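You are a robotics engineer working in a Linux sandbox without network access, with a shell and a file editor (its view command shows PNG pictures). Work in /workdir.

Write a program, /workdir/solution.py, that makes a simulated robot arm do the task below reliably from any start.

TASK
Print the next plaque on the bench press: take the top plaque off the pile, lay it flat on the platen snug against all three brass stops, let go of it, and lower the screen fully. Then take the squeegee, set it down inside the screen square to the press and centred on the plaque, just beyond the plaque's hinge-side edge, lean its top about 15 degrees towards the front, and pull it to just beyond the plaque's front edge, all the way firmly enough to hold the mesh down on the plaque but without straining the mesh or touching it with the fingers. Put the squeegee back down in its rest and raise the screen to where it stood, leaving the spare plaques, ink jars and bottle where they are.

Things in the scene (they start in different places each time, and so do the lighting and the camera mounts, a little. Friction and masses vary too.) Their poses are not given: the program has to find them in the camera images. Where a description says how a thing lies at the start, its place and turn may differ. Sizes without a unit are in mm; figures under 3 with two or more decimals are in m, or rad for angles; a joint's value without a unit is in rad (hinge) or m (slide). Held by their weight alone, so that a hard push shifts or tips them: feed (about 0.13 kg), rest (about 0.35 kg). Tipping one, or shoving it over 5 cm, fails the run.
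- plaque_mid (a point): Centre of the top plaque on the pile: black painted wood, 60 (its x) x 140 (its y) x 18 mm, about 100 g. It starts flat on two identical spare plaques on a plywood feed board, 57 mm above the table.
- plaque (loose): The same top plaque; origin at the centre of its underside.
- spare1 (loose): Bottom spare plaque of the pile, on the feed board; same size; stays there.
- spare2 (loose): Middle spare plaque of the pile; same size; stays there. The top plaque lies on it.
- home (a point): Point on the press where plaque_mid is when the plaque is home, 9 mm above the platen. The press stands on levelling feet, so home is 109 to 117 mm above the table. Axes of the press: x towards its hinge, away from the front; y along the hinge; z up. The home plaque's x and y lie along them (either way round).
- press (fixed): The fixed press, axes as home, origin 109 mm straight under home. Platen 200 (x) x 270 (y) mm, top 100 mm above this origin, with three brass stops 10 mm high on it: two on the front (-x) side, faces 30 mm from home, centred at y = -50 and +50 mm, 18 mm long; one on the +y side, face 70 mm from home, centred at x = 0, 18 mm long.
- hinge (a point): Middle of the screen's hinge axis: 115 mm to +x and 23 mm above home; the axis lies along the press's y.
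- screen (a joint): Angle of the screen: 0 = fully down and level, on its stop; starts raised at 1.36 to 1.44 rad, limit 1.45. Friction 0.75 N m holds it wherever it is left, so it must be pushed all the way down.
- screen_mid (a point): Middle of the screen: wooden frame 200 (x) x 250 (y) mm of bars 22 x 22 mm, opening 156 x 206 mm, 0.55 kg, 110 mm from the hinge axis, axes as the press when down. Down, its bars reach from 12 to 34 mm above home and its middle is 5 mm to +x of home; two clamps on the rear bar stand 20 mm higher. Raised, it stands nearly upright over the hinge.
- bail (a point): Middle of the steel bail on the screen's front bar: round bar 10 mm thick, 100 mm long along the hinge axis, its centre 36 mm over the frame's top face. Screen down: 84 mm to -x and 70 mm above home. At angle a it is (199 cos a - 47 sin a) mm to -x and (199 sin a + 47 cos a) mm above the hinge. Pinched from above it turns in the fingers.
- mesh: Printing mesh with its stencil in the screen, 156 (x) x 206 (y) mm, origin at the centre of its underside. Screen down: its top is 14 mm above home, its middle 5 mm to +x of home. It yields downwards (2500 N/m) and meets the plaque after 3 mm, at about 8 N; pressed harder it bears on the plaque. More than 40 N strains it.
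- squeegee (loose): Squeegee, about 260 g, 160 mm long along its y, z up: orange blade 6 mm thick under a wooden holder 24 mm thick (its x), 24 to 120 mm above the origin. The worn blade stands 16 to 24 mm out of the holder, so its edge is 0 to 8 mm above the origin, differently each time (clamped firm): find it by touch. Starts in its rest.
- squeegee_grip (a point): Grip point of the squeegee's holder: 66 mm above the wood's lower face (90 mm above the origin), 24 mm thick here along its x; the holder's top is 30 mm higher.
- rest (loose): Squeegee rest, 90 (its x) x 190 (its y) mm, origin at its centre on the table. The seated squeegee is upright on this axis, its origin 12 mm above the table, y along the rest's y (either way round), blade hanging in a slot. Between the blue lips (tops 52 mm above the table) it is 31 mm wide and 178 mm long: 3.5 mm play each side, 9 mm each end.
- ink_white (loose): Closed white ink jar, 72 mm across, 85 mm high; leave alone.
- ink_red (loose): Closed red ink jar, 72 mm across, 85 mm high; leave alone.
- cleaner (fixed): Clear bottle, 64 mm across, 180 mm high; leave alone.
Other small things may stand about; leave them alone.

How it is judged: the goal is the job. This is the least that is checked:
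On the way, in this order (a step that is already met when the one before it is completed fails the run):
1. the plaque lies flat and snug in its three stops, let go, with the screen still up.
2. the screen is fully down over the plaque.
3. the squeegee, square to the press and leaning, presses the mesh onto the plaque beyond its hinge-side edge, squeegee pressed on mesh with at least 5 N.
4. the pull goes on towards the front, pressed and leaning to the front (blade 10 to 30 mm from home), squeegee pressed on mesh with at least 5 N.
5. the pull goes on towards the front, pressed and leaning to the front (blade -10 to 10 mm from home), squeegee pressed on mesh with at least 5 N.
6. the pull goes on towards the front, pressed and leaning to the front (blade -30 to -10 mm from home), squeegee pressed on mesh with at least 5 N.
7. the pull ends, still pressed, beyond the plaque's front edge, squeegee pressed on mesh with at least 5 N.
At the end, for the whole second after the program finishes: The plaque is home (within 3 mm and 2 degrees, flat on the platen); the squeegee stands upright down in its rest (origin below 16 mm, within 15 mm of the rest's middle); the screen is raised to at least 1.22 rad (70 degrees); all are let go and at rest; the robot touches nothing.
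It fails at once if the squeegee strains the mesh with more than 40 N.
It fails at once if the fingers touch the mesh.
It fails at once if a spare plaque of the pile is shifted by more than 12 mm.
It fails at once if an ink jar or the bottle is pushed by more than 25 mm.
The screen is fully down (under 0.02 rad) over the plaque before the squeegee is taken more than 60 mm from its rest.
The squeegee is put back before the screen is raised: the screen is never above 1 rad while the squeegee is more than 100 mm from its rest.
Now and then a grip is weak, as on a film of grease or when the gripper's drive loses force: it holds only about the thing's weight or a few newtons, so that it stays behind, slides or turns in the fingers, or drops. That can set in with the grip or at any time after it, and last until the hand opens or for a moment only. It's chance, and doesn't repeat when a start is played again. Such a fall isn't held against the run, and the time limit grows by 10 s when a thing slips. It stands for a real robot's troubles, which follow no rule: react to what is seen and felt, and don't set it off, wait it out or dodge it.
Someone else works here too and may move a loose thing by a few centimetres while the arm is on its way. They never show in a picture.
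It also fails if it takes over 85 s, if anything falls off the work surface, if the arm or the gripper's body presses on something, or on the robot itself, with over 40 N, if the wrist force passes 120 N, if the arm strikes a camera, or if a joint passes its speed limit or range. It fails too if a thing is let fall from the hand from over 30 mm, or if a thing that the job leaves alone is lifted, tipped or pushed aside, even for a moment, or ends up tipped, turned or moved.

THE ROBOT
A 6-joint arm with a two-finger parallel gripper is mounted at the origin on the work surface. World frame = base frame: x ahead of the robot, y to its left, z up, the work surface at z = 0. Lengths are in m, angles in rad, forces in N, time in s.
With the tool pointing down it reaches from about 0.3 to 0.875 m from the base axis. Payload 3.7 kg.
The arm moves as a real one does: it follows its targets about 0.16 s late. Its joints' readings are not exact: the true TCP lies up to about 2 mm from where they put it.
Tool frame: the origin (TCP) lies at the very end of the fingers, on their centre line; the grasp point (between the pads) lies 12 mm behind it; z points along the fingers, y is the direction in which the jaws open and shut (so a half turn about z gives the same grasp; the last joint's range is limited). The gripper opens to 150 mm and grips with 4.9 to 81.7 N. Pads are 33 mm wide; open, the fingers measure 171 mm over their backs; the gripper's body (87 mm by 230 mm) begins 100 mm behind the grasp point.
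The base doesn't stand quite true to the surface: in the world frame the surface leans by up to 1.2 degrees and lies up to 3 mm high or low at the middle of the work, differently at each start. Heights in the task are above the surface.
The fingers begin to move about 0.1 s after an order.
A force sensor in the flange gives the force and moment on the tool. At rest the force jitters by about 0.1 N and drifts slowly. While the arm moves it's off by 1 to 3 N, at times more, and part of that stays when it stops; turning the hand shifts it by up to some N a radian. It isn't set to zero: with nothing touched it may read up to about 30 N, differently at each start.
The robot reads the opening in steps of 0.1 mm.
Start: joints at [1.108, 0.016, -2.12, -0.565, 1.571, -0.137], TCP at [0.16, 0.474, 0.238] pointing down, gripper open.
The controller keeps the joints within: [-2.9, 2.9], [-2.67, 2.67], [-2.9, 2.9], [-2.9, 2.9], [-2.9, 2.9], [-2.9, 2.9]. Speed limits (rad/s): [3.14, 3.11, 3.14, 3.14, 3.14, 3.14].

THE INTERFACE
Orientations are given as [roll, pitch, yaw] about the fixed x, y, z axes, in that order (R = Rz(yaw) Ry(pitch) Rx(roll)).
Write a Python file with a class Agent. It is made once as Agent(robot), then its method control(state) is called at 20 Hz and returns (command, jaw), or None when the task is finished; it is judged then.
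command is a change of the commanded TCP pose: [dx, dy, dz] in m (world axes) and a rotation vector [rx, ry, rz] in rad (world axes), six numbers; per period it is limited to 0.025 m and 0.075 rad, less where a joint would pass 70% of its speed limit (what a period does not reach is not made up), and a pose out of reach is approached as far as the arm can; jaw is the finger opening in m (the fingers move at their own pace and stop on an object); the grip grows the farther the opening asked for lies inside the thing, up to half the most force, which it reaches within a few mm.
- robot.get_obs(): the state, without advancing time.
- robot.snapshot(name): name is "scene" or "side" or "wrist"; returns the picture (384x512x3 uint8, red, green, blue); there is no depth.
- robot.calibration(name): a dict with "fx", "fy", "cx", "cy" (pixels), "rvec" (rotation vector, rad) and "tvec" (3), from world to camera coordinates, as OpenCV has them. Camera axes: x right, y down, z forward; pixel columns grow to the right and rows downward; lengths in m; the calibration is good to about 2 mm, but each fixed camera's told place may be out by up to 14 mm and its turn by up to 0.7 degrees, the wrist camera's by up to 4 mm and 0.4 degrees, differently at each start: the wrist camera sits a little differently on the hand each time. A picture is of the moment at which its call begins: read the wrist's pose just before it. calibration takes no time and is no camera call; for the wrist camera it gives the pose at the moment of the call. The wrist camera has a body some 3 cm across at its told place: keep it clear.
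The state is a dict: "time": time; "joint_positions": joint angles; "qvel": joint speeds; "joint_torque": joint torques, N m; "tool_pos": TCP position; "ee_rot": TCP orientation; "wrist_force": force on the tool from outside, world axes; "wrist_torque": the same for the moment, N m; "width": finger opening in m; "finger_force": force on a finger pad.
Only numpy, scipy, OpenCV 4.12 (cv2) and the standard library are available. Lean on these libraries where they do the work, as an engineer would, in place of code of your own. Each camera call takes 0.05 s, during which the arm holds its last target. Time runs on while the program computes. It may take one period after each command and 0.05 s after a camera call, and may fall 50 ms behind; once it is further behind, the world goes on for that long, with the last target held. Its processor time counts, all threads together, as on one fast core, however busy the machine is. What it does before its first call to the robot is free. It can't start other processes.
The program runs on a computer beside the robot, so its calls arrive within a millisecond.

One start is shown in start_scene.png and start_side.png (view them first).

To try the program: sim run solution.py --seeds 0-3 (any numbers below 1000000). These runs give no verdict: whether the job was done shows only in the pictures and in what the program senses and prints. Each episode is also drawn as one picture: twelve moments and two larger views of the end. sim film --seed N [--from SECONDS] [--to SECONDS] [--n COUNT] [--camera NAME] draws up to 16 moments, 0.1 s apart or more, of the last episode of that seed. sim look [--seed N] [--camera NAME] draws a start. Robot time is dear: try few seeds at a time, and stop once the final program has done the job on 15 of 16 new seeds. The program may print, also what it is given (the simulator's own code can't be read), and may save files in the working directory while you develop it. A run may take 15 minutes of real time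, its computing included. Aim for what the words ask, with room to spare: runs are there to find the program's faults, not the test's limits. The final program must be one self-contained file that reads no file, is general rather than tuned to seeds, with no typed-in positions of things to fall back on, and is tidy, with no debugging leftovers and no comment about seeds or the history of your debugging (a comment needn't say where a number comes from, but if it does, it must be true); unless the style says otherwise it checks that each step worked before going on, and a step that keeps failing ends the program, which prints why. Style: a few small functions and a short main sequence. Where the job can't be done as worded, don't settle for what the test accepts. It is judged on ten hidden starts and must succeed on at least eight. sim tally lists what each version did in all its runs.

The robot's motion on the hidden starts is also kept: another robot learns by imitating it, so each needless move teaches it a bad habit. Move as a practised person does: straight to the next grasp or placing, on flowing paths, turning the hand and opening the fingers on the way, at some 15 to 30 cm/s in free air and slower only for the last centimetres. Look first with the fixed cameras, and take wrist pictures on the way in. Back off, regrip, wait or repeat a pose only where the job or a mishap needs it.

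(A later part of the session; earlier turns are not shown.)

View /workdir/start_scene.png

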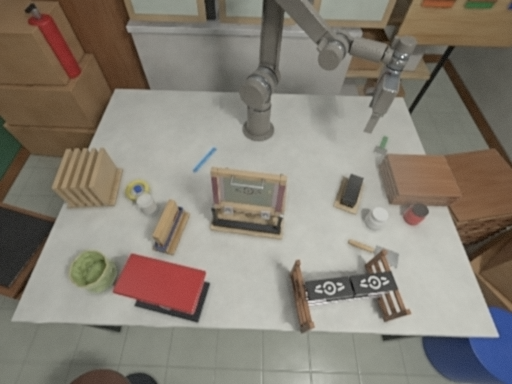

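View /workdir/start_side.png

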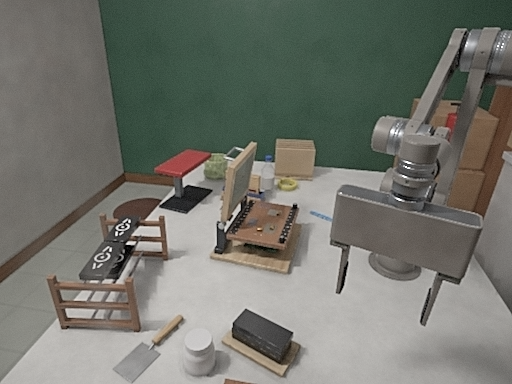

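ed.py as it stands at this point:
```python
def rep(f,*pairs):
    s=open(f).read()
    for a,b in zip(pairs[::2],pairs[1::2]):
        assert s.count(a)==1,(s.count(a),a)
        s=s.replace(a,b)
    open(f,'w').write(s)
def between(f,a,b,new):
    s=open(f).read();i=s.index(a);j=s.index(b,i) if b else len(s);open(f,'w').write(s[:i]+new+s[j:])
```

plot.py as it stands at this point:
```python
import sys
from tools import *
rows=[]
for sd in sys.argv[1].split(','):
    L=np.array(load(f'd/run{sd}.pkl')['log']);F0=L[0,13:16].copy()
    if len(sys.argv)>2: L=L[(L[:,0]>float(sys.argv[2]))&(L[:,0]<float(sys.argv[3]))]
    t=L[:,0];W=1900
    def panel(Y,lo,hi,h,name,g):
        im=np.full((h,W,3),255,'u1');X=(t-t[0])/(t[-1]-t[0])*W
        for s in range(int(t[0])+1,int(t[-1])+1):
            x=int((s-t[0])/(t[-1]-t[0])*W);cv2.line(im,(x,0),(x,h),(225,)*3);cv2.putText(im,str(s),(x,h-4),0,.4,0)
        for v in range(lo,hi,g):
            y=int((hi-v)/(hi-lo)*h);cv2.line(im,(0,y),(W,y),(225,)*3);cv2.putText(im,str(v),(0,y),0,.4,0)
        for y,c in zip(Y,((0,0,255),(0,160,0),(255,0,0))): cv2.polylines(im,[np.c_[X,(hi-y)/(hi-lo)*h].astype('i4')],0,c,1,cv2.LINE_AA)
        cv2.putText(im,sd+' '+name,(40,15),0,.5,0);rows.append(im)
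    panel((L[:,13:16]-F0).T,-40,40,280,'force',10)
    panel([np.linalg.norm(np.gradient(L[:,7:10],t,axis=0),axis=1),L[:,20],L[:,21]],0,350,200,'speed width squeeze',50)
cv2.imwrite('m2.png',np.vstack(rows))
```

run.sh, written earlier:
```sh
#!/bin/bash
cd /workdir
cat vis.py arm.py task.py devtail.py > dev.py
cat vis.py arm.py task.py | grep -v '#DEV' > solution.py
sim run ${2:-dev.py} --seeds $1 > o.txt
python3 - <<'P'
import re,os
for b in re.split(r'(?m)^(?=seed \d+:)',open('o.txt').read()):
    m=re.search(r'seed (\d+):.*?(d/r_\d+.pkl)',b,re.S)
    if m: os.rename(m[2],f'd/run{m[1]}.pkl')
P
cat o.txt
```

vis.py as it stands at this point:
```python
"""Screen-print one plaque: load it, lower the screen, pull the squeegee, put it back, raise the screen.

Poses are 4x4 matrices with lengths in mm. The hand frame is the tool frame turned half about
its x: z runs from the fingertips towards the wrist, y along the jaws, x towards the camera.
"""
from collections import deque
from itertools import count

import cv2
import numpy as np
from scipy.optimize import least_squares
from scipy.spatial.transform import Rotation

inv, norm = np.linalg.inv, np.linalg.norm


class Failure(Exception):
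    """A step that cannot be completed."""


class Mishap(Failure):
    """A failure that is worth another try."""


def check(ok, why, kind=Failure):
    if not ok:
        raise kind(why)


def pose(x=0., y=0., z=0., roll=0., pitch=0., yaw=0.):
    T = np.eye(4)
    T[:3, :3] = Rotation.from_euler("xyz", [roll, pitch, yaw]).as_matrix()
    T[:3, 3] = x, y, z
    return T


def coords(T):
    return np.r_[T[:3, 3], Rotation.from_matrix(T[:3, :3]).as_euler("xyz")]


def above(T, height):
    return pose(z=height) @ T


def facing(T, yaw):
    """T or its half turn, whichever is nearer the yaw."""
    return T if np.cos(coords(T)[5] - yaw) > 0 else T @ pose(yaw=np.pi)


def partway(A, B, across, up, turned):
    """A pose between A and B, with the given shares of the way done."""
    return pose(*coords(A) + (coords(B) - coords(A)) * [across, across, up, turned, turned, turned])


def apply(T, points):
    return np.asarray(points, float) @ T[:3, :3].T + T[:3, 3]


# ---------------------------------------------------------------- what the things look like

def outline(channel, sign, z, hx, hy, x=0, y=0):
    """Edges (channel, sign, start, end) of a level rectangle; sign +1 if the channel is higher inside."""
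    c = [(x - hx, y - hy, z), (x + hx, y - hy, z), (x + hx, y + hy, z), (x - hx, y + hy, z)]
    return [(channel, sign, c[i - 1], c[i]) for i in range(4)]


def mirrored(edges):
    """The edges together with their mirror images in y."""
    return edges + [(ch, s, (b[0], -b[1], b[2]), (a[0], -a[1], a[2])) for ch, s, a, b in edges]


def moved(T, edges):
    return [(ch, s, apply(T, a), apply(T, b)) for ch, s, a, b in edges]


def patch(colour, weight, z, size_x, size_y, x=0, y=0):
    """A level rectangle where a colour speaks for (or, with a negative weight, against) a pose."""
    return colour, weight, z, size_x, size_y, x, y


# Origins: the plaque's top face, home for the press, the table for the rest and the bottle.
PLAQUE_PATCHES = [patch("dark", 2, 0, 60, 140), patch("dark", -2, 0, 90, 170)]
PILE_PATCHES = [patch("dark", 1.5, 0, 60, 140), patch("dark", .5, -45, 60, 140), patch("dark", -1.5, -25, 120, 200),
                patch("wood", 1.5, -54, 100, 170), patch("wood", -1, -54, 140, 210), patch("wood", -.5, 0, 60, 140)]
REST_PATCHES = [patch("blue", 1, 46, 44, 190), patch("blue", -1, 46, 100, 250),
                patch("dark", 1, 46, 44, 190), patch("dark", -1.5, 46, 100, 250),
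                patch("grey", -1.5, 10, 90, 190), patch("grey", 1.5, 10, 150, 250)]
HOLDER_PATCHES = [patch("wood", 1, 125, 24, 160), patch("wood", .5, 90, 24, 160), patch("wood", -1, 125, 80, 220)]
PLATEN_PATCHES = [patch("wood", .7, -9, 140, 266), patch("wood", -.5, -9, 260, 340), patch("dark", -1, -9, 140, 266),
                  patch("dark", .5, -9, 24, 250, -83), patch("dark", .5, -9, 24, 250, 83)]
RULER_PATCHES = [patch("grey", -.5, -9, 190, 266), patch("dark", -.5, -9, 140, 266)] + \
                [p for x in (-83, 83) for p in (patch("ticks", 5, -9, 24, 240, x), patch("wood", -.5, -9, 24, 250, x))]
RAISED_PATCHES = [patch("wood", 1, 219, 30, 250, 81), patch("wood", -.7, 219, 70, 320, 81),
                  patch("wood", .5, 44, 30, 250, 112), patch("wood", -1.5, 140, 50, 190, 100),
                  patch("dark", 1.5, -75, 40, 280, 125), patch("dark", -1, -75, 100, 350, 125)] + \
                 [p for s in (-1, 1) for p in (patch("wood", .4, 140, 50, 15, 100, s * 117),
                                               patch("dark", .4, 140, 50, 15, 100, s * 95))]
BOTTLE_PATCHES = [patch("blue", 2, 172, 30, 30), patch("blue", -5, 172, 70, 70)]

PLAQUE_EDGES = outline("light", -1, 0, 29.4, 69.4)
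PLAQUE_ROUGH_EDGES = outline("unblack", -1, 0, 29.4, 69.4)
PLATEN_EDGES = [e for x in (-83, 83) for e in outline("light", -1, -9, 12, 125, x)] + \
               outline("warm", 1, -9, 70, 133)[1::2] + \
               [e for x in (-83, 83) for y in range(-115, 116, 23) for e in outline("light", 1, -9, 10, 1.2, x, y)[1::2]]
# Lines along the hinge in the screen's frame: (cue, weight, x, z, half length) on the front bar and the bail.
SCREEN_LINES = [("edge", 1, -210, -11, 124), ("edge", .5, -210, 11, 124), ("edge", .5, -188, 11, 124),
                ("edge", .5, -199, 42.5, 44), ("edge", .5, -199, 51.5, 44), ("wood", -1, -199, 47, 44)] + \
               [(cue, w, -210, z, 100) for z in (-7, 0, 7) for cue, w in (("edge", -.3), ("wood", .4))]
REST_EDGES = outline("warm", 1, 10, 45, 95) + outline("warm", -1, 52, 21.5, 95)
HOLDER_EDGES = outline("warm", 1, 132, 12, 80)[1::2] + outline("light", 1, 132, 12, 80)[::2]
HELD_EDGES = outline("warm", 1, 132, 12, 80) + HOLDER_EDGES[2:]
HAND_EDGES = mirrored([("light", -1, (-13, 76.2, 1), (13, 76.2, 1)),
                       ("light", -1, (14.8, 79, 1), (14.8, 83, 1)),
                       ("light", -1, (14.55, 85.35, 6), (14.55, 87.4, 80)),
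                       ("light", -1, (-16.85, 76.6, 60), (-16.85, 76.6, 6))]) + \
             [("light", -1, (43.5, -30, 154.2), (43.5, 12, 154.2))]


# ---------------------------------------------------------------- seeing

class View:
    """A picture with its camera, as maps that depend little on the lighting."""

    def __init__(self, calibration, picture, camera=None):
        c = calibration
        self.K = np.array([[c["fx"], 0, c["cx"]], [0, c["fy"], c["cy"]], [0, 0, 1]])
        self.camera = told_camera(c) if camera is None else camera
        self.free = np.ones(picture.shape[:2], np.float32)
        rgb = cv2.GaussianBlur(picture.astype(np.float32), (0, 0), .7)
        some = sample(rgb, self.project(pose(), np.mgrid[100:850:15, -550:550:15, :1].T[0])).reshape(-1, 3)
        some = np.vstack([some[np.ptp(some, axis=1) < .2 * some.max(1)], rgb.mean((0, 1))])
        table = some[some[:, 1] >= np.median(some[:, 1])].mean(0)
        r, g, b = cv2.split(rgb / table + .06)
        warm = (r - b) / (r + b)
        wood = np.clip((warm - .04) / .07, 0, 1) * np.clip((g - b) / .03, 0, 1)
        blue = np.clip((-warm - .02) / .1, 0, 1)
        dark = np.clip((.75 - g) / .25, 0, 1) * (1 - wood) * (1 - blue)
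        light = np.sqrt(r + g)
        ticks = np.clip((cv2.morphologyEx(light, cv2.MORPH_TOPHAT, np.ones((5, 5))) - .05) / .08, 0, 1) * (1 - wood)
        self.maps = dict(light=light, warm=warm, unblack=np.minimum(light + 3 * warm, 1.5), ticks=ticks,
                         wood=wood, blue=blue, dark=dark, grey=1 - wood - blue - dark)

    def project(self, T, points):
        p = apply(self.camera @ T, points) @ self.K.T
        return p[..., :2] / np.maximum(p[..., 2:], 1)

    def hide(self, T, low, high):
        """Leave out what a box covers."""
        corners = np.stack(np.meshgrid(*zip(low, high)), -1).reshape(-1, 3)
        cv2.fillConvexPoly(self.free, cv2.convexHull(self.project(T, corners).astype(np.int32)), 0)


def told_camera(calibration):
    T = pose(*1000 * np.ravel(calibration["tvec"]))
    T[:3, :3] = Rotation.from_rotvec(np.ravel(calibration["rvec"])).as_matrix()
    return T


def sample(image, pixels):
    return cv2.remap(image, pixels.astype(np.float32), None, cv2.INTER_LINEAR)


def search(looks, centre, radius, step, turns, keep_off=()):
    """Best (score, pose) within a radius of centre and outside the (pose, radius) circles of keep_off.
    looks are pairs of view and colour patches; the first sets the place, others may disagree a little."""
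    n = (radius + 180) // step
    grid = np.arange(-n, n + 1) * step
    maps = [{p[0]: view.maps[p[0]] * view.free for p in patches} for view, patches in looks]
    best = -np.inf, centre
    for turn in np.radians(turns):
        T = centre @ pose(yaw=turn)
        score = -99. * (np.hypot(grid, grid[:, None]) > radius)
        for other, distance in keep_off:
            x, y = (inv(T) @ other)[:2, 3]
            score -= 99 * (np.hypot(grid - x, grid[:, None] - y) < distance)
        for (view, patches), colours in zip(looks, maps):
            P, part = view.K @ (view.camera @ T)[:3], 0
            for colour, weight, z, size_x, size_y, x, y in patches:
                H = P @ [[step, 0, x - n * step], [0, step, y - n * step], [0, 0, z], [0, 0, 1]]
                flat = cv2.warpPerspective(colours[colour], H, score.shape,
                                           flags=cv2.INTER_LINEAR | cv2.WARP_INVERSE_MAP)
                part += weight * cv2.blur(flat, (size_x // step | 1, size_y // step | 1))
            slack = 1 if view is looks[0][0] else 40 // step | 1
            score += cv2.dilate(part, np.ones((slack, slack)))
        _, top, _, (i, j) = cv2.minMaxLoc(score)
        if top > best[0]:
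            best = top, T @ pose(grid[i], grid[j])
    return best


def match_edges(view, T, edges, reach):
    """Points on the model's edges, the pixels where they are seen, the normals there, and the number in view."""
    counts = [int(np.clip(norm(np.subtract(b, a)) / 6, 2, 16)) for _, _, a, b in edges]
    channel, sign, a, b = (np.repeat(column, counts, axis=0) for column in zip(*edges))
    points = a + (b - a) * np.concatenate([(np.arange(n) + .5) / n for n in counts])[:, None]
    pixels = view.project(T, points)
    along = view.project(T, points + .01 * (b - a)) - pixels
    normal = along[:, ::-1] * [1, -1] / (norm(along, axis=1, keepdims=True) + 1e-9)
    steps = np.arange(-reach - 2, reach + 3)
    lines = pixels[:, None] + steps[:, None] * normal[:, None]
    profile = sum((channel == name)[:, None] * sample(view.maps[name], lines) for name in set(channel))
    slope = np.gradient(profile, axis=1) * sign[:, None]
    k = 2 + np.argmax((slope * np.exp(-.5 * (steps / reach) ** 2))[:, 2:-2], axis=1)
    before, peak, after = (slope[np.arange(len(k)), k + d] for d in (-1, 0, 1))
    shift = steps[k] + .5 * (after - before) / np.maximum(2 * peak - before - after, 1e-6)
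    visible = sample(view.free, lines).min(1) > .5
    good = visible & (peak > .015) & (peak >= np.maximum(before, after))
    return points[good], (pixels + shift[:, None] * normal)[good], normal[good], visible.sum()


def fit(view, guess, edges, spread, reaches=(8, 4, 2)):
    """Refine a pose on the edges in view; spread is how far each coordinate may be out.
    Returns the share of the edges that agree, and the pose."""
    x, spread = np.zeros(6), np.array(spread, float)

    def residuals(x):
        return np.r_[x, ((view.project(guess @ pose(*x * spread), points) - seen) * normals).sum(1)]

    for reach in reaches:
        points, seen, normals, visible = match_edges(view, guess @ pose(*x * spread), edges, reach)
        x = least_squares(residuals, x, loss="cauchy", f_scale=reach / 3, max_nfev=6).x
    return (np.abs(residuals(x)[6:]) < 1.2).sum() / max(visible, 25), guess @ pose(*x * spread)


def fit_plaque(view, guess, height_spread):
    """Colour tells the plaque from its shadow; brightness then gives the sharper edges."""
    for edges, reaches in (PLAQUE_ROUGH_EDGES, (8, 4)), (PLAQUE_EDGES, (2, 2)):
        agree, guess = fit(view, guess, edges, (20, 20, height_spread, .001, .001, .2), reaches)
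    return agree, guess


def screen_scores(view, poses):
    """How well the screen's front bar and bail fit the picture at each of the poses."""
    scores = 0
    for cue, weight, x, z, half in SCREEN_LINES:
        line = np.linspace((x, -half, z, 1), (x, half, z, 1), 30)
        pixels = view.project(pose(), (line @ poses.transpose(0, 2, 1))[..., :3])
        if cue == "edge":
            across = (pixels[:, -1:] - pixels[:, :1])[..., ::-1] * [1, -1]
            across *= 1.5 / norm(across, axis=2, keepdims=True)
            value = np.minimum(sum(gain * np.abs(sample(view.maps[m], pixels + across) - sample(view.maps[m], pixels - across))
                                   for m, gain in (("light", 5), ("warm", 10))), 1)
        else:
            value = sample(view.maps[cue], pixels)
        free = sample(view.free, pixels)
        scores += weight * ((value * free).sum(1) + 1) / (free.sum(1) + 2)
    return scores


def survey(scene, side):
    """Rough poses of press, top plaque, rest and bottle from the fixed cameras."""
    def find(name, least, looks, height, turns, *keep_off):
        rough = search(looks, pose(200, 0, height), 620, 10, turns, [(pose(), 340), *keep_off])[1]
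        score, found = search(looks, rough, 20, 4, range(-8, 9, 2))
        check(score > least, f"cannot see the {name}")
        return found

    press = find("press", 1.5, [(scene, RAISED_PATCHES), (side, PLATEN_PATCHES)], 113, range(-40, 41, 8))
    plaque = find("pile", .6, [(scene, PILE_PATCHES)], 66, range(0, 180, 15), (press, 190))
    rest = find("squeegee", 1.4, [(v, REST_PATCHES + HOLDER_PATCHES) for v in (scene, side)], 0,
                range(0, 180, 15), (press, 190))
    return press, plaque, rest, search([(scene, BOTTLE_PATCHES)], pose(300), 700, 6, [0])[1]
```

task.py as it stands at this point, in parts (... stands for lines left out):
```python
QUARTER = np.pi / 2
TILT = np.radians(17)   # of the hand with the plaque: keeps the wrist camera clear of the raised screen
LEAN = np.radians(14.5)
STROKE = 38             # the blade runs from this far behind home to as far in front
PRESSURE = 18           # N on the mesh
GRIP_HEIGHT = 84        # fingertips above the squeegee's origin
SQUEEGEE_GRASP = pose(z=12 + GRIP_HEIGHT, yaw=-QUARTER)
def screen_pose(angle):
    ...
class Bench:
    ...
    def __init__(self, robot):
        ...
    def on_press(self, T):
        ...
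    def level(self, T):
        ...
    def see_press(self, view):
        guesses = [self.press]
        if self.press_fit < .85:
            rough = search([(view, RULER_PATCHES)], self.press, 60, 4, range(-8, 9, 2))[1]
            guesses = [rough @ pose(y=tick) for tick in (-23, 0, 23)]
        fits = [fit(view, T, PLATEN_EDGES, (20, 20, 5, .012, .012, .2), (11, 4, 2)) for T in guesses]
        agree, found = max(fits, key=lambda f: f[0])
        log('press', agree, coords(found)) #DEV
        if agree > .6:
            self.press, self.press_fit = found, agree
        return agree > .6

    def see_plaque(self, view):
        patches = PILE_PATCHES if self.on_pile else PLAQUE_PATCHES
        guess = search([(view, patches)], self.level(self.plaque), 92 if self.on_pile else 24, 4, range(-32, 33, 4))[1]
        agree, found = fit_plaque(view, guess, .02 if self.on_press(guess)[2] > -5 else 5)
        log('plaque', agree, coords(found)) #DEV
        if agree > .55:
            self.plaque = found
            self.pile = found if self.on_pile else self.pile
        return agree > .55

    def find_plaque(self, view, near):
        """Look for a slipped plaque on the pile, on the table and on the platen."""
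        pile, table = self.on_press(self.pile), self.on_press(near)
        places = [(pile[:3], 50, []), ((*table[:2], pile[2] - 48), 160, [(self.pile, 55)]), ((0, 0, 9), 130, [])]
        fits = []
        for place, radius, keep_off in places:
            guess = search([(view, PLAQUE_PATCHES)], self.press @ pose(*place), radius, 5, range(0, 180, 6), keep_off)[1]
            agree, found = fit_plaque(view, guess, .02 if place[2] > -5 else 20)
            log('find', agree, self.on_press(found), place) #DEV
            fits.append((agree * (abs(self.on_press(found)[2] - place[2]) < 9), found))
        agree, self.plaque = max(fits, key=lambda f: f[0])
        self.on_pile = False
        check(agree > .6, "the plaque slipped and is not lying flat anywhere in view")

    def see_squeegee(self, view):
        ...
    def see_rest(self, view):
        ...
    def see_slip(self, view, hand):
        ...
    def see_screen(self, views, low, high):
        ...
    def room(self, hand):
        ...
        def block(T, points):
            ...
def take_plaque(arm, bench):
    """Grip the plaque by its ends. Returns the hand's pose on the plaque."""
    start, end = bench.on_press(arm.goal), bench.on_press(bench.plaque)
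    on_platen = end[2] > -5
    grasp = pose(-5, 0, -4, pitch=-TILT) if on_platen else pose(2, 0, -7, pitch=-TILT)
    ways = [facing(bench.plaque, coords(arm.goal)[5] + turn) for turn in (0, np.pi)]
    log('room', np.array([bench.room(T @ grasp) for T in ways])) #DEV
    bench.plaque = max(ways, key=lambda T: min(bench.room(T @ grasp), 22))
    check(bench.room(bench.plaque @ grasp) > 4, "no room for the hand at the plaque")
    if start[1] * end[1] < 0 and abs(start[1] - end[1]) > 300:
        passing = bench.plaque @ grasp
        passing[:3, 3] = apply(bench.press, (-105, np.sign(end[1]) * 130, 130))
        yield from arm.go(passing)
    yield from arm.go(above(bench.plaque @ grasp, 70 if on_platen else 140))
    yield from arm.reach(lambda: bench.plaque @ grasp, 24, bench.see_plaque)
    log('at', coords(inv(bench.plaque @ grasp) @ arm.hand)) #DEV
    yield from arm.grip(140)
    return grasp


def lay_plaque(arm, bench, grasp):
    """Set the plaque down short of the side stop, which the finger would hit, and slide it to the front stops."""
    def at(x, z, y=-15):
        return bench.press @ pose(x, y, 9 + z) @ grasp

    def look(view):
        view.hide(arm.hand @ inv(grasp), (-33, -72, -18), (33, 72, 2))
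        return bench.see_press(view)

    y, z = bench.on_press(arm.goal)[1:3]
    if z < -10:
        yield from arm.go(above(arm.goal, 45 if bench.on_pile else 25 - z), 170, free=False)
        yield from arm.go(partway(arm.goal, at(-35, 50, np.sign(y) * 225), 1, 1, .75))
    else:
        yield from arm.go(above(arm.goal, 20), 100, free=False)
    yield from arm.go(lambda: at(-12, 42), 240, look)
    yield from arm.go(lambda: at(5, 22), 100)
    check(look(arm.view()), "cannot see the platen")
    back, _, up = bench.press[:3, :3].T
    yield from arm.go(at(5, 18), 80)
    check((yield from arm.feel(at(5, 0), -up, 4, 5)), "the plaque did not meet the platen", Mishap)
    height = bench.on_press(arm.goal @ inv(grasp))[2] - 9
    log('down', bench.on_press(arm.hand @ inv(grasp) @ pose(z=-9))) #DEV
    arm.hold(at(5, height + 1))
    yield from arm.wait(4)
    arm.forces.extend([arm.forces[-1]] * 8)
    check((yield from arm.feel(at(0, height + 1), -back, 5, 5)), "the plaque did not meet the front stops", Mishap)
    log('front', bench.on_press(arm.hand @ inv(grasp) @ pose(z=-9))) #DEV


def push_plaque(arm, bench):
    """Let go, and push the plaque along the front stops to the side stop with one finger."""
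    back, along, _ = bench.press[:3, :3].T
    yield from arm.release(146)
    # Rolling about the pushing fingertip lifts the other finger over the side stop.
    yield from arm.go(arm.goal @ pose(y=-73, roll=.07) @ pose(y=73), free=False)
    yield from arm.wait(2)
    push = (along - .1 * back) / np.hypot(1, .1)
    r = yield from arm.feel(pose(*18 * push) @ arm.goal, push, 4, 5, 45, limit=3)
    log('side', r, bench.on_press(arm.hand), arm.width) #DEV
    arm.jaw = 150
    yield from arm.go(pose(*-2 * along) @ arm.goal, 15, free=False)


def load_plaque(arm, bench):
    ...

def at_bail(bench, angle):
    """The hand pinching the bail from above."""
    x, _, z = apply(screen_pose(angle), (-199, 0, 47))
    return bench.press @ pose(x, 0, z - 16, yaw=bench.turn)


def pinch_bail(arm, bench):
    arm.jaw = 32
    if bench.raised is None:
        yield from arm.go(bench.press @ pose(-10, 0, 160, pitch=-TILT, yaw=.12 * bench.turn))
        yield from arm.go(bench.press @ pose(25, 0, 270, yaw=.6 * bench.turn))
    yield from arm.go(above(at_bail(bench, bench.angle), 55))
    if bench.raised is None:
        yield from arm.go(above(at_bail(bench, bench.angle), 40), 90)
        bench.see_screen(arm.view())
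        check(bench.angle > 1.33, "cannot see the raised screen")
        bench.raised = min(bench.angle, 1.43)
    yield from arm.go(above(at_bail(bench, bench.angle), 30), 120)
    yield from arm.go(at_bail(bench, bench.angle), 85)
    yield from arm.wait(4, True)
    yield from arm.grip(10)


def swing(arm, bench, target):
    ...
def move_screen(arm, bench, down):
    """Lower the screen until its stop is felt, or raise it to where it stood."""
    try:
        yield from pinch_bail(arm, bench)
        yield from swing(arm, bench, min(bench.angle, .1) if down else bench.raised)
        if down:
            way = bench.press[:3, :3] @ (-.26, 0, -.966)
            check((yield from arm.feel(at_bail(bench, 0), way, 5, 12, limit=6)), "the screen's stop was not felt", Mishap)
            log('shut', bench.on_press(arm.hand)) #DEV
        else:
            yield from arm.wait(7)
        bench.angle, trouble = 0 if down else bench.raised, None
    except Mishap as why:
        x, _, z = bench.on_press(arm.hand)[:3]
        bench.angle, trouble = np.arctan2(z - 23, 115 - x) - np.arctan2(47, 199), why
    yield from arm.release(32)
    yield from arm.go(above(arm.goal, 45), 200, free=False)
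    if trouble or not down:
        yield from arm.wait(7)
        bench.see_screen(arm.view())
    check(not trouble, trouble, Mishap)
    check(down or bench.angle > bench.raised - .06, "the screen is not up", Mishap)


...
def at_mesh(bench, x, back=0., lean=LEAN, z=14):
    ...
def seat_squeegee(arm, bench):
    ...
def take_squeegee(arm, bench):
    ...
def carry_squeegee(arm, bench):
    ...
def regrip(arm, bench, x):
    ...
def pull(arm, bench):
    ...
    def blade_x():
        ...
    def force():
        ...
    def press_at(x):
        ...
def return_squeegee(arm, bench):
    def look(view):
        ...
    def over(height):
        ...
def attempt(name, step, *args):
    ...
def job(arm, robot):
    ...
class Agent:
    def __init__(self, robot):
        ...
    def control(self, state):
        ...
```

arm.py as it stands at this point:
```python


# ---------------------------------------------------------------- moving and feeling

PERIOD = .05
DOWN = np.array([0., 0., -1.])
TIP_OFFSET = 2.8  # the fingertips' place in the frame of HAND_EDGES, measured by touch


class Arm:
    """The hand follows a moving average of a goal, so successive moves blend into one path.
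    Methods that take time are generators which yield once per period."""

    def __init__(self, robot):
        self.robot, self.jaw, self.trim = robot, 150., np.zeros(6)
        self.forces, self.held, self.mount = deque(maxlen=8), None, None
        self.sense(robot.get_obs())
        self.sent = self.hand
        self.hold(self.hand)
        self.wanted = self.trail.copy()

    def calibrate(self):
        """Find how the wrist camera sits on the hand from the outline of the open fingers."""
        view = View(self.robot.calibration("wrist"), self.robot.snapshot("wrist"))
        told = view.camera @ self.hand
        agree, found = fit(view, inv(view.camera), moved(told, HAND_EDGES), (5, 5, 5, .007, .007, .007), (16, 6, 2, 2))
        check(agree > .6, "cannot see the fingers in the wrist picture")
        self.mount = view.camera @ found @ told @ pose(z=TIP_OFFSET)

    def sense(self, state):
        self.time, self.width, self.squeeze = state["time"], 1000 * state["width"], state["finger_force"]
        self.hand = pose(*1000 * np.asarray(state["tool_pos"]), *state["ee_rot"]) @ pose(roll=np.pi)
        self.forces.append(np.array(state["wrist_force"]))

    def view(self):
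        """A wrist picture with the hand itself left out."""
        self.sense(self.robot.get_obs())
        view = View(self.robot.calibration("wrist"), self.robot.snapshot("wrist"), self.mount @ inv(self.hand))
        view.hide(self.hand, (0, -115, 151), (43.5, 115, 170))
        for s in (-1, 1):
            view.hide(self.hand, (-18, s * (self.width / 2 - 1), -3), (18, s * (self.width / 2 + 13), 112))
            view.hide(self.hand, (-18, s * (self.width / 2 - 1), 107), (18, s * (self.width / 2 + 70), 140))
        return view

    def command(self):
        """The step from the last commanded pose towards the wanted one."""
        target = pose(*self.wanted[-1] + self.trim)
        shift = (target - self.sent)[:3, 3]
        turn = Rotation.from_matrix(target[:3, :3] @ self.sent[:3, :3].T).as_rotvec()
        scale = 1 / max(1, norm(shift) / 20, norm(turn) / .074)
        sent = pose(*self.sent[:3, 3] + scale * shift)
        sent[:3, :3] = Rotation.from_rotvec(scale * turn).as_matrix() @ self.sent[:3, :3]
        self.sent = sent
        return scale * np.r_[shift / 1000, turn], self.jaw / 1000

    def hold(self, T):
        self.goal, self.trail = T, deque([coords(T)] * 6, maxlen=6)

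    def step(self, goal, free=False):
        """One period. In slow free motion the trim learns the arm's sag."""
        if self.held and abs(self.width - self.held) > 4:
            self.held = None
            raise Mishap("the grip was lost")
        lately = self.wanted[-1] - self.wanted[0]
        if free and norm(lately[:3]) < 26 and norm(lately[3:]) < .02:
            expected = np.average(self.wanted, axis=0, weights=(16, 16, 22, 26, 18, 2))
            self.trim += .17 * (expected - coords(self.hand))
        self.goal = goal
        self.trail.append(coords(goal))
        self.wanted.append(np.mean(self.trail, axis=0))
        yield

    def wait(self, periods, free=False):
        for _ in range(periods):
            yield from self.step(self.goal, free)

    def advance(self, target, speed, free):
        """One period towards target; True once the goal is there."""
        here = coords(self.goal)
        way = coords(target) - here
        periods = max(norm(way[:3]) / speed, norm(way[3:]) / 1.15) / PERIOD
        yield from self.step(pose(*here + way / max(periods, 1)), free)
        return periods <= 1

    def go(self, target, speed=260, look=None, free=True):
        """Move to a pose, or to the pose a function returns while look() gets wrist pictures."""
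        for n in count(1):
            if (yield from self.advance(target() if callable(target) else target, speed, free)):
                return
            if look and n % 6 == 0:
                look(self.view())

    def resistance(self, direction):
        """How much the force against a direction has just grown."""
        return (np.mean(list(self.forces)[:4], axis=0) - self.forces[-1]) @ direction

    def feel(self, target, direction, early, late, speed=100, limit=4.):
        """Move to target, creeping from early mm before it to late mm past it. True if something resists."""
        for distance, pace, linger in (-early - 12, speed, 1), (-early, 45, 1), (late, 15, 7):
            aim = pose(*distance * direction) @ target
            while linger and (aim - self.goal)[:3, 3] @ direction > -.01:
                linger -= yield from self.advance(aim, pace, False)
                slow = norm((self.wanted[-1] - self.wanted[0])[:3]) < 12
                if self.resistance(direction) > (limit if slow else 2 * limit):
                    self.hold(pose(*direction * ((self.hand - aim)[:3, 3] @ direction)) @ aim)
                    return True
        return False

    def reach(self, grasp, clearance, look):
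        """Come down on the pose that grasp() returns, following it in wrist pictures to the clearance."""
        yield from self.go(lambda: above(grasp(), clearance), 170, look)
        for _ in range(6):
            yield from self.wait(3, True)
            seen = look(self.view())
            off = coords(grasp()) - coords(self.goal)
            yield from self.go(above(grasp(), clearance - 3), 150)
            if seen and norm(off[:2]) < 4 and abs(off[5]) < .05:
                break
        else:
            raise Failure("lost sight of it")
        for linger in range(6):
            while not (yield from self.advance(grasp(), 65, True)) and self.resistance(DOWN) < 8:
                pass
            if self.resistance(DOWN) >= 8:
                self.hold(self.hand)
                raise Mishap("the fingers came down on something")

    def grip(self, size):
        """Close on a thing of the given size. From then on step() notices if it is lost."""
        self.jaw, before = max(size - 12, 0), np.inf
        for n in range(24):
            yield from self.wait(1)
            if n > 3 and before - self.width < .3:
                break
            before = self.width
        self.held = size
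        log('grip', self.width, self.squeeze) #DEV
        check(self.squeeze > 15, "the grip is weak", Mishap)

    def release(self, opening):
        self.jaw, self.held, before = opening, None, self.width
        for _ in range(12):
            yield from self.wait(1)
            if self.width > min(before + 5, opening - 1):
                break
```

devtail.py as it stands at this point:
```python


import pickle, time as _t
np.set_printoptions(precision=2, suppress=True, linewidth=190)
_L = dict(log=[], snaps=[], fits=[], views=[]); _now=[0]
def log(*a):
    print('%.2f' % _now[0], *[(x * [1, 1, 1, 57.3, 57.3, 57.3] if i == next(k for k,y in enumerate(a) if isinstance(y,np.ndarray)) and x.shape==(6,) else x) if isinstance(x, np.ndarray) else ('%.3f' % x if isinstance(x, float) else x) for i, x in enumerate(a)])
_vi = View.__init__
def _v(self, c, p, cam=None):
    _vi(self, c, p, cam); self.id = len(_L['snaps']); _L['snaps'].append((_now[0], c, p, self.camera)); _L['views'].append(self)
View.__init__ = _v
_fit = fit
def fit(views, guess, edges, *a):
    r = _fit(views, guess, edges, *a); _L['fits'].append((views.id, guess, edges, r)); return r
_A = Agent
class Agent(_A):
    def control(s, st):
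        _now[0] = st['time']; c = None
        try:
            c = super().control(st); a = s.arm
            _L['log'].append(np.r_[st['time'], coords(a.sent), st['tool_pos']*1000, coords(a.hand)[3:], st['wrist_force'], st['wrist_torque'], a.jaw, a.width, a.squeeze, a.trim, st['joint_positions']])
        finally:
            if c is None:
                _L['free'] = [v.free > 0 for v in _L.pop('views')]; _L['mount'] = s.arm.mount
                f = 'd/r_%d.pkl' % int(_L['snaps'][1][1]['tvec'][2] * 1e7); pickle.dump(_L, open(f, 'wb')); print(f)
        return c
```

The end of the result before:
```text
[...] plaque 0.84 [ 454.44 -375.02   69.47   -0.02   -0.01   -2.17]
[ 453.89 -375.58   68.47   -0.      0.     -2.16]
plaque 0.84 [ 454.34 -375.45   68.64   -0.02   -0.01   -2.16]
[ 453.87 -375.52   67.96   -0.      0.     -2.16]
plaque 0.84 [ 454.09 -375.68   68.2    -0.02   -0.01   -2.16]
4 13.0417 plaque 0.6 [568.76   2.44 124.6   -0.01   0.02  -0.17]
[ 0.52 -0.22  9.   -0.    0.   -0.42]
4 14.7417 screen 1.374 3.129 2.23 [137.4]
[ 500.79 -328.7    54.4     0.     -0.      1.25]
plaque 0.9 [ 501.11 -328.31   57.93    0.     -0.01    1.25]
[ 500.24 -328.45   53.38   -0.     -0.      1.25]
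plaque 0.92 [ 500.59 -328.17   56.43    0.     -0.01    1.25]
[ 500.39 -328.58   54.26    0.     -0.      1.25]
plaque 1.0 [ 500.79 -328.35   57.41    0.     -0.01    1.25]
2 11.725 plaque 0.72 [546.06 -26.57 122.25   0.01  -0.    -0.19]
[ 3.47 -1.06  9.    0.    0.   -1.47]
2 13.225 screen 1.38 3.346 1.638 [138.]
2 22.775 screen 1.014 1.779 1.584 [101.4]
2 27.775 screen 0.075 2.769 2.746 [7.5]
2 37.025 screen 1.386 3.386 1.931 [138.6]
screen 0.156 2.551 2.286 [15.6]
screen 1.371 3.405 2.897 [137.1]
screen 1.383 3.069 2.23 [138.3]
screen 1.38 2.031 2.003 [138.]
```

```bash
cd /workdir; python3 - <<'E'
from ed import *
between('vis.py','def fit_plaque','def screen_scores','''def fit_plaque(view, guess, height_spread):
    """Colour tells the plaque from its shadow; brightness then gives the sharper edges."""
    spread = (20, 20, height_spread, .001, .001, .2)
    by_colour, rough = fit(view, guess, PLAQUE_ROUGH_EDGES, spread, (8, 4))
    by_light, found = fit(view, rough, PLAQUE_EDGES, spread, (2, 2))
    return (by_colour + by_light) / 2, found


def best(fits):
    return max(fits, key=lambda found: found[0])


''')
rep('vis.py','''    best = -np.inf, centre
''','''    peaks = []
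''','''        if top > best[0]:
            best = top, T @ pose(grid[i], grid[j])
    return best
''','''        peaks.append((top, T @ pose(grid[i], grid[j])))
    return best(peaks)
''')
between('task.py','    def see_plaque','    def find_plaque','''    def see_plaque(self, view):
        patches, radius = (PILE_PATCHES, 92) if self.on_pile else (PLAQUE_PATCHES, 32)
        guess = self.level(self.plaque)
        guesses = guess, search([(view, patches)], guess, radius, 4, range(-32, 33, 4))[1]
        agree, found = best(fit_plaque(view, T, .02 if self.on_press(T)[2] > -5 else 5) for T in guesses)
        log('plaque', agree, coords(found)) #DEV
        if agree > .5 and abs(found[2, 3] - guess[2, 3]) < 16:
            self.plaque = found
            self.pile = found if self.on_pile else self.pile
        return self.plaque is found

''')
rep('task.py','''        fits = [fit(view, T, PLATEN_EDGES, (20, 20, 5, .012, .012, .2), (11, 4, 2)) for T in guesses]
        agree, found = max(fits, key=lambda f: f[0])
''','''        agree, found = best(fit(view, T, PLATEN_EDGES, (20, 20, 5, .012, .012, .2), (11, 4, 2)) for T in guesses)
''','max(fits, key=lambda f: f[0])','best(fits)','check(agree > .6, "the plaque sl','check(agree > .55, "the plaque sl',
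'grasp), 22))','grasp), 17 if bench.on_pile else 5))',
'''    back, along, _ = bench.press[:3, :3].T
''','''    along = bench.press[:3, 1]
''','''    push = (along - .1 * back) / np.hypot(1, .1)
''','','pose(*18 * push) @ arm.goal, push,','pose(*18 * along) @ arm.goal, along,',
'''    log('front',''','''    arm.hold(pose(*.7 * back) @ arm.goal)
    log('front',''',
'''        bench.see_screen(arm.view())
    check(not''','''        bench.see_screen([arm.view()], bench.angle - .3, bench.angle + .15)
    check(not''',
'''    if trouble or not down:
''','''    if trouble:
        # Seen from straight above, a low screen's angle hardly shows.
        yield from arm.go(pose(*90 * np.cos(bench.angle) * bench.press[:3, 0]) @ arm.goal)
    if trouble or not down:
''')
between('task.py','def pinch_bail','def swing','''def rise_to_bail(arm, bench):
    """Come up from the platen and over the raised screen, measuring its angle on the way."""
    arm.jaw, views = 32, []
    yield from arm.go(bench.press @ pose(-10, 0, 160, pitch=-TILT, yaw=.12 * bench.turn))
    yield from arm.go(bench.press @ pose(25, 0, 270, yaw=.6 * bench.turn))
    yield from arm.go(above(at_bail(bench, bench.angle), 55), look=views.append)
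    check(bench.see_screen(views + [arm.view()], 1.34, 1.455) > 2, "cannot see the raised screen")
    bench.raised = min(bench.angle, 1.435)


def pinch_bail(arm, bench):
    arm.jaw = 32
    yield from arm.go(above(at_bail(bench, bench.angle), 55))
    yield from arm.go(above(at_bail(bench, bench.angle), 35), 130)
    yield from arm.descend(at_bail(bench, bench.angle))
    log('at', coords(inv(at_bail(bench, bench.angle)) @ arm.hand)) #DEV
    yield from arm.grip(10)


''')
between('arm.py','        for linger in range(6)','    def grip','''        yield from self.descend(grasp())

    def descend(self, target):
        """The last centimetres to a grasp; backs off if the fingers land on something."""
        linger = 6
        while linger:
            linger -= yield from self.advance(target, 65, True)
            if self.resistance(DOWN) > 8:
                self.hold(above(self.hand, 8))
                raise Mishap("the fingers came down on something")

''')
rep('devtail.py','if c is None:','if c is None or np.linalg.norm(st["wrist_force"]-_L["log"][0][13:16])>70:',"_L['free'] = [v.free > 0 for v in _L.pop('views')]","_L['free'] = [v.free > 0 for v in _L['views']]","pickle.dump(_L,","pickle.dump({k:v for k,v in _L.items() if k!='views'},")
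E
./run.sh 3-5; python3 plot.py 3,4,5
```

View /workdir/m2.png

```text
seed 3: stopped at 13.40 s: the force at the wrist passed 120 N (13.4 s, 0.17 s of it while the program computed)
  peaks (forces smoothed over 0.04 s; joint_speed as a share of its limit): {'wrist_N': 120.85, 'joint_speed': 0.41}
  printed:
    0.00 room [70.71 82.72]
    4.17 plaque 0.720 [ 556.   -341.49   57.98   -0.      0.     92.15]
    4.47 plaque 0.800 [ 555.9  -341.05   59.22   -0.     -0.     92.25]
    4.77 plaque 0.790 [ 556.13 -341.06   58.34   -0.      0.     92.43]
    5.42 at [ 0.08  0.66  0.43  0.07 -0.06 -0.04]
    5.67 grip 139.762 40.823
    7.32 press 0.702 [534.42  -8.87 111.23   0.17  -1.11   1.85]
    7.62 press 0.792 [535.03 -31.66 110.88   0.42  -1.     1.93]
    8.12 press 0.855 [534.8  -31.56 110.82   0.5   -0.97   1.92]
    9.12 down [  5.04 -14.71  -1.57   0.03  -0.08   0.02]
    10.12 front [ -0.25 -14.02  -1.33   0.04  -0.3    0.03]
    11.47 side True [  0.89   3.29   4.63   3.94 -17.04   0.02] 146.020
    12.27 press 0.881 [534.75 -31.42 110.62   0.49  -0.95   1.94]
    12.27 plaque 0.760 [534.97 -31.78 119.62   0.49  -0.95   1.59]
    12.27 HOME [ 0.35 -0.29  9.    0.    0.   -0.35]
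    d/r_14643274.pkl
    d/r_14643274.pkl
    d/r_14643274.pkl
seed 4: stopped at 12.82 s: the force at the wrist passed 120 N (12.82 s, 0.16 s of it while the program computed)
  peaks (forces smoothed over 0.04 s; joint_speed as a share of its limit): {'wrist_N': 123.21, 'joint_speed': 0.53}
  printed:
    0.00 room [17.97 32.72]
    4.11 plaque 0.910 [ 453.73 -377.36   68.33    0.      0.     55.86]
    4.41 plaque 0.990 [ 453.81 -377.16   67.95    0.      0.     55.93]
    4.66 plaque 0.980 [ 453.83 -376.87   67.62    0.      0.     55.91]
    5.31 at [ 0.84  0.22  0.12  0.13 -0.01  0.08]
    5.56 grip 139.762 40.845
    6.91 press 0.841 [568.46   2.89 114.78  -0.11   1.15  -9.51]
    7.21 press 0.839 [568.29   2.61 115.32  -0.2    1.22  -9.47]
    7.81 press 0.859 [568.17   2.6  115.76  -0.32   1.31  -9.51]
    8.71 down [  5.46 -14.76  -0.64   0.02  -0.08   0.05]
    9.61 front [  0.66 -15.03  -0.8   -0.01  -0.13   0.05]
    10.96 side True [  1.97   3.24   5.29   3.94 -17.     0.02] 146.020
    11.76 press 0.883 [568.08   2.69 115.68  -0.35   1.32  -9.48]
    11.76 plaque 0.580 [569.09   2.36 124.66  -0.36   1.32  -9.88]
    11.76 HOME [ 0.84 -0.22  9.    0.    0.   -0.4 ]
    d/r_14968230.pkl
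    d/r_14968230.pkl
seed 5: stopped at 10.79 s: the force at the wrist passed 120 N (10.79 s, 0.17 s of it while the program computed)
  peaks (forces smoothed over 0.04 s; joint_speed as a share of its limit): {'wrist_N': 120.91, 'joint_speed': 0.39}
  printed:
    0.00 room [150.23 215.92]
    1.62 plaque 0.950 [397.54 364.19  68.71  -0.     0.    81.55]
    1.92 plaque 0.970 [397.65 364.63  68.31   0.    -0.    81.78]
    2.17 plaque 0.890 [397.71 365.02  68.32  -0.    -0.    81.57]
    2.82 at [ 0.28  0.97  0.28  0.09  0.09 -0.03]
    3.07 grip 139.762 40.839
    4.67 press 0.841 [553.13 -31.65 108.53   0.54   0.38  -4.8 ]
    4.97 press 0.839 [553.15 -31.29 108.55   0.64   0.73  -4.89]
    5.27 press 0.878 [552.92 -31.1  108.18   1.18   0.34  -4.88]
    5.72 press 0.898 [553.25 -30.69 108.27   0.89   0.54  -4.86]
    6.67 down [  4.94 -15.11  -1.22   0.01  -0.07  -0.01]
    7.57 front [  0.37 -14.57  -1.16  -0.04  -0.16   0.02]
    8.92 side True [  1.12   3.03   4.93   3.96 -16.97  -0.03] 146.020
    9.72 press 0.864 [553.13 -30.59 108.31   0.94   0.69  -4.85]
    9.72 plaque 0.810 [553.24 -31.06 117.3    0.94   0.69  -4.87]
    9.72 HOME [ 0.05 -0.31  9.    0.    0.   -0.02]
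    d/r_14725063.pkl
    d/r_14725063.pkl
seed 3 drawn, picture: /workdir/pics/film_47_3.png
seed 4 drawn, picture: /workdir/pics/film_47_4.png
seed 5 drawn, picture: /workdir/pics/film_47_5.png
3 run
```

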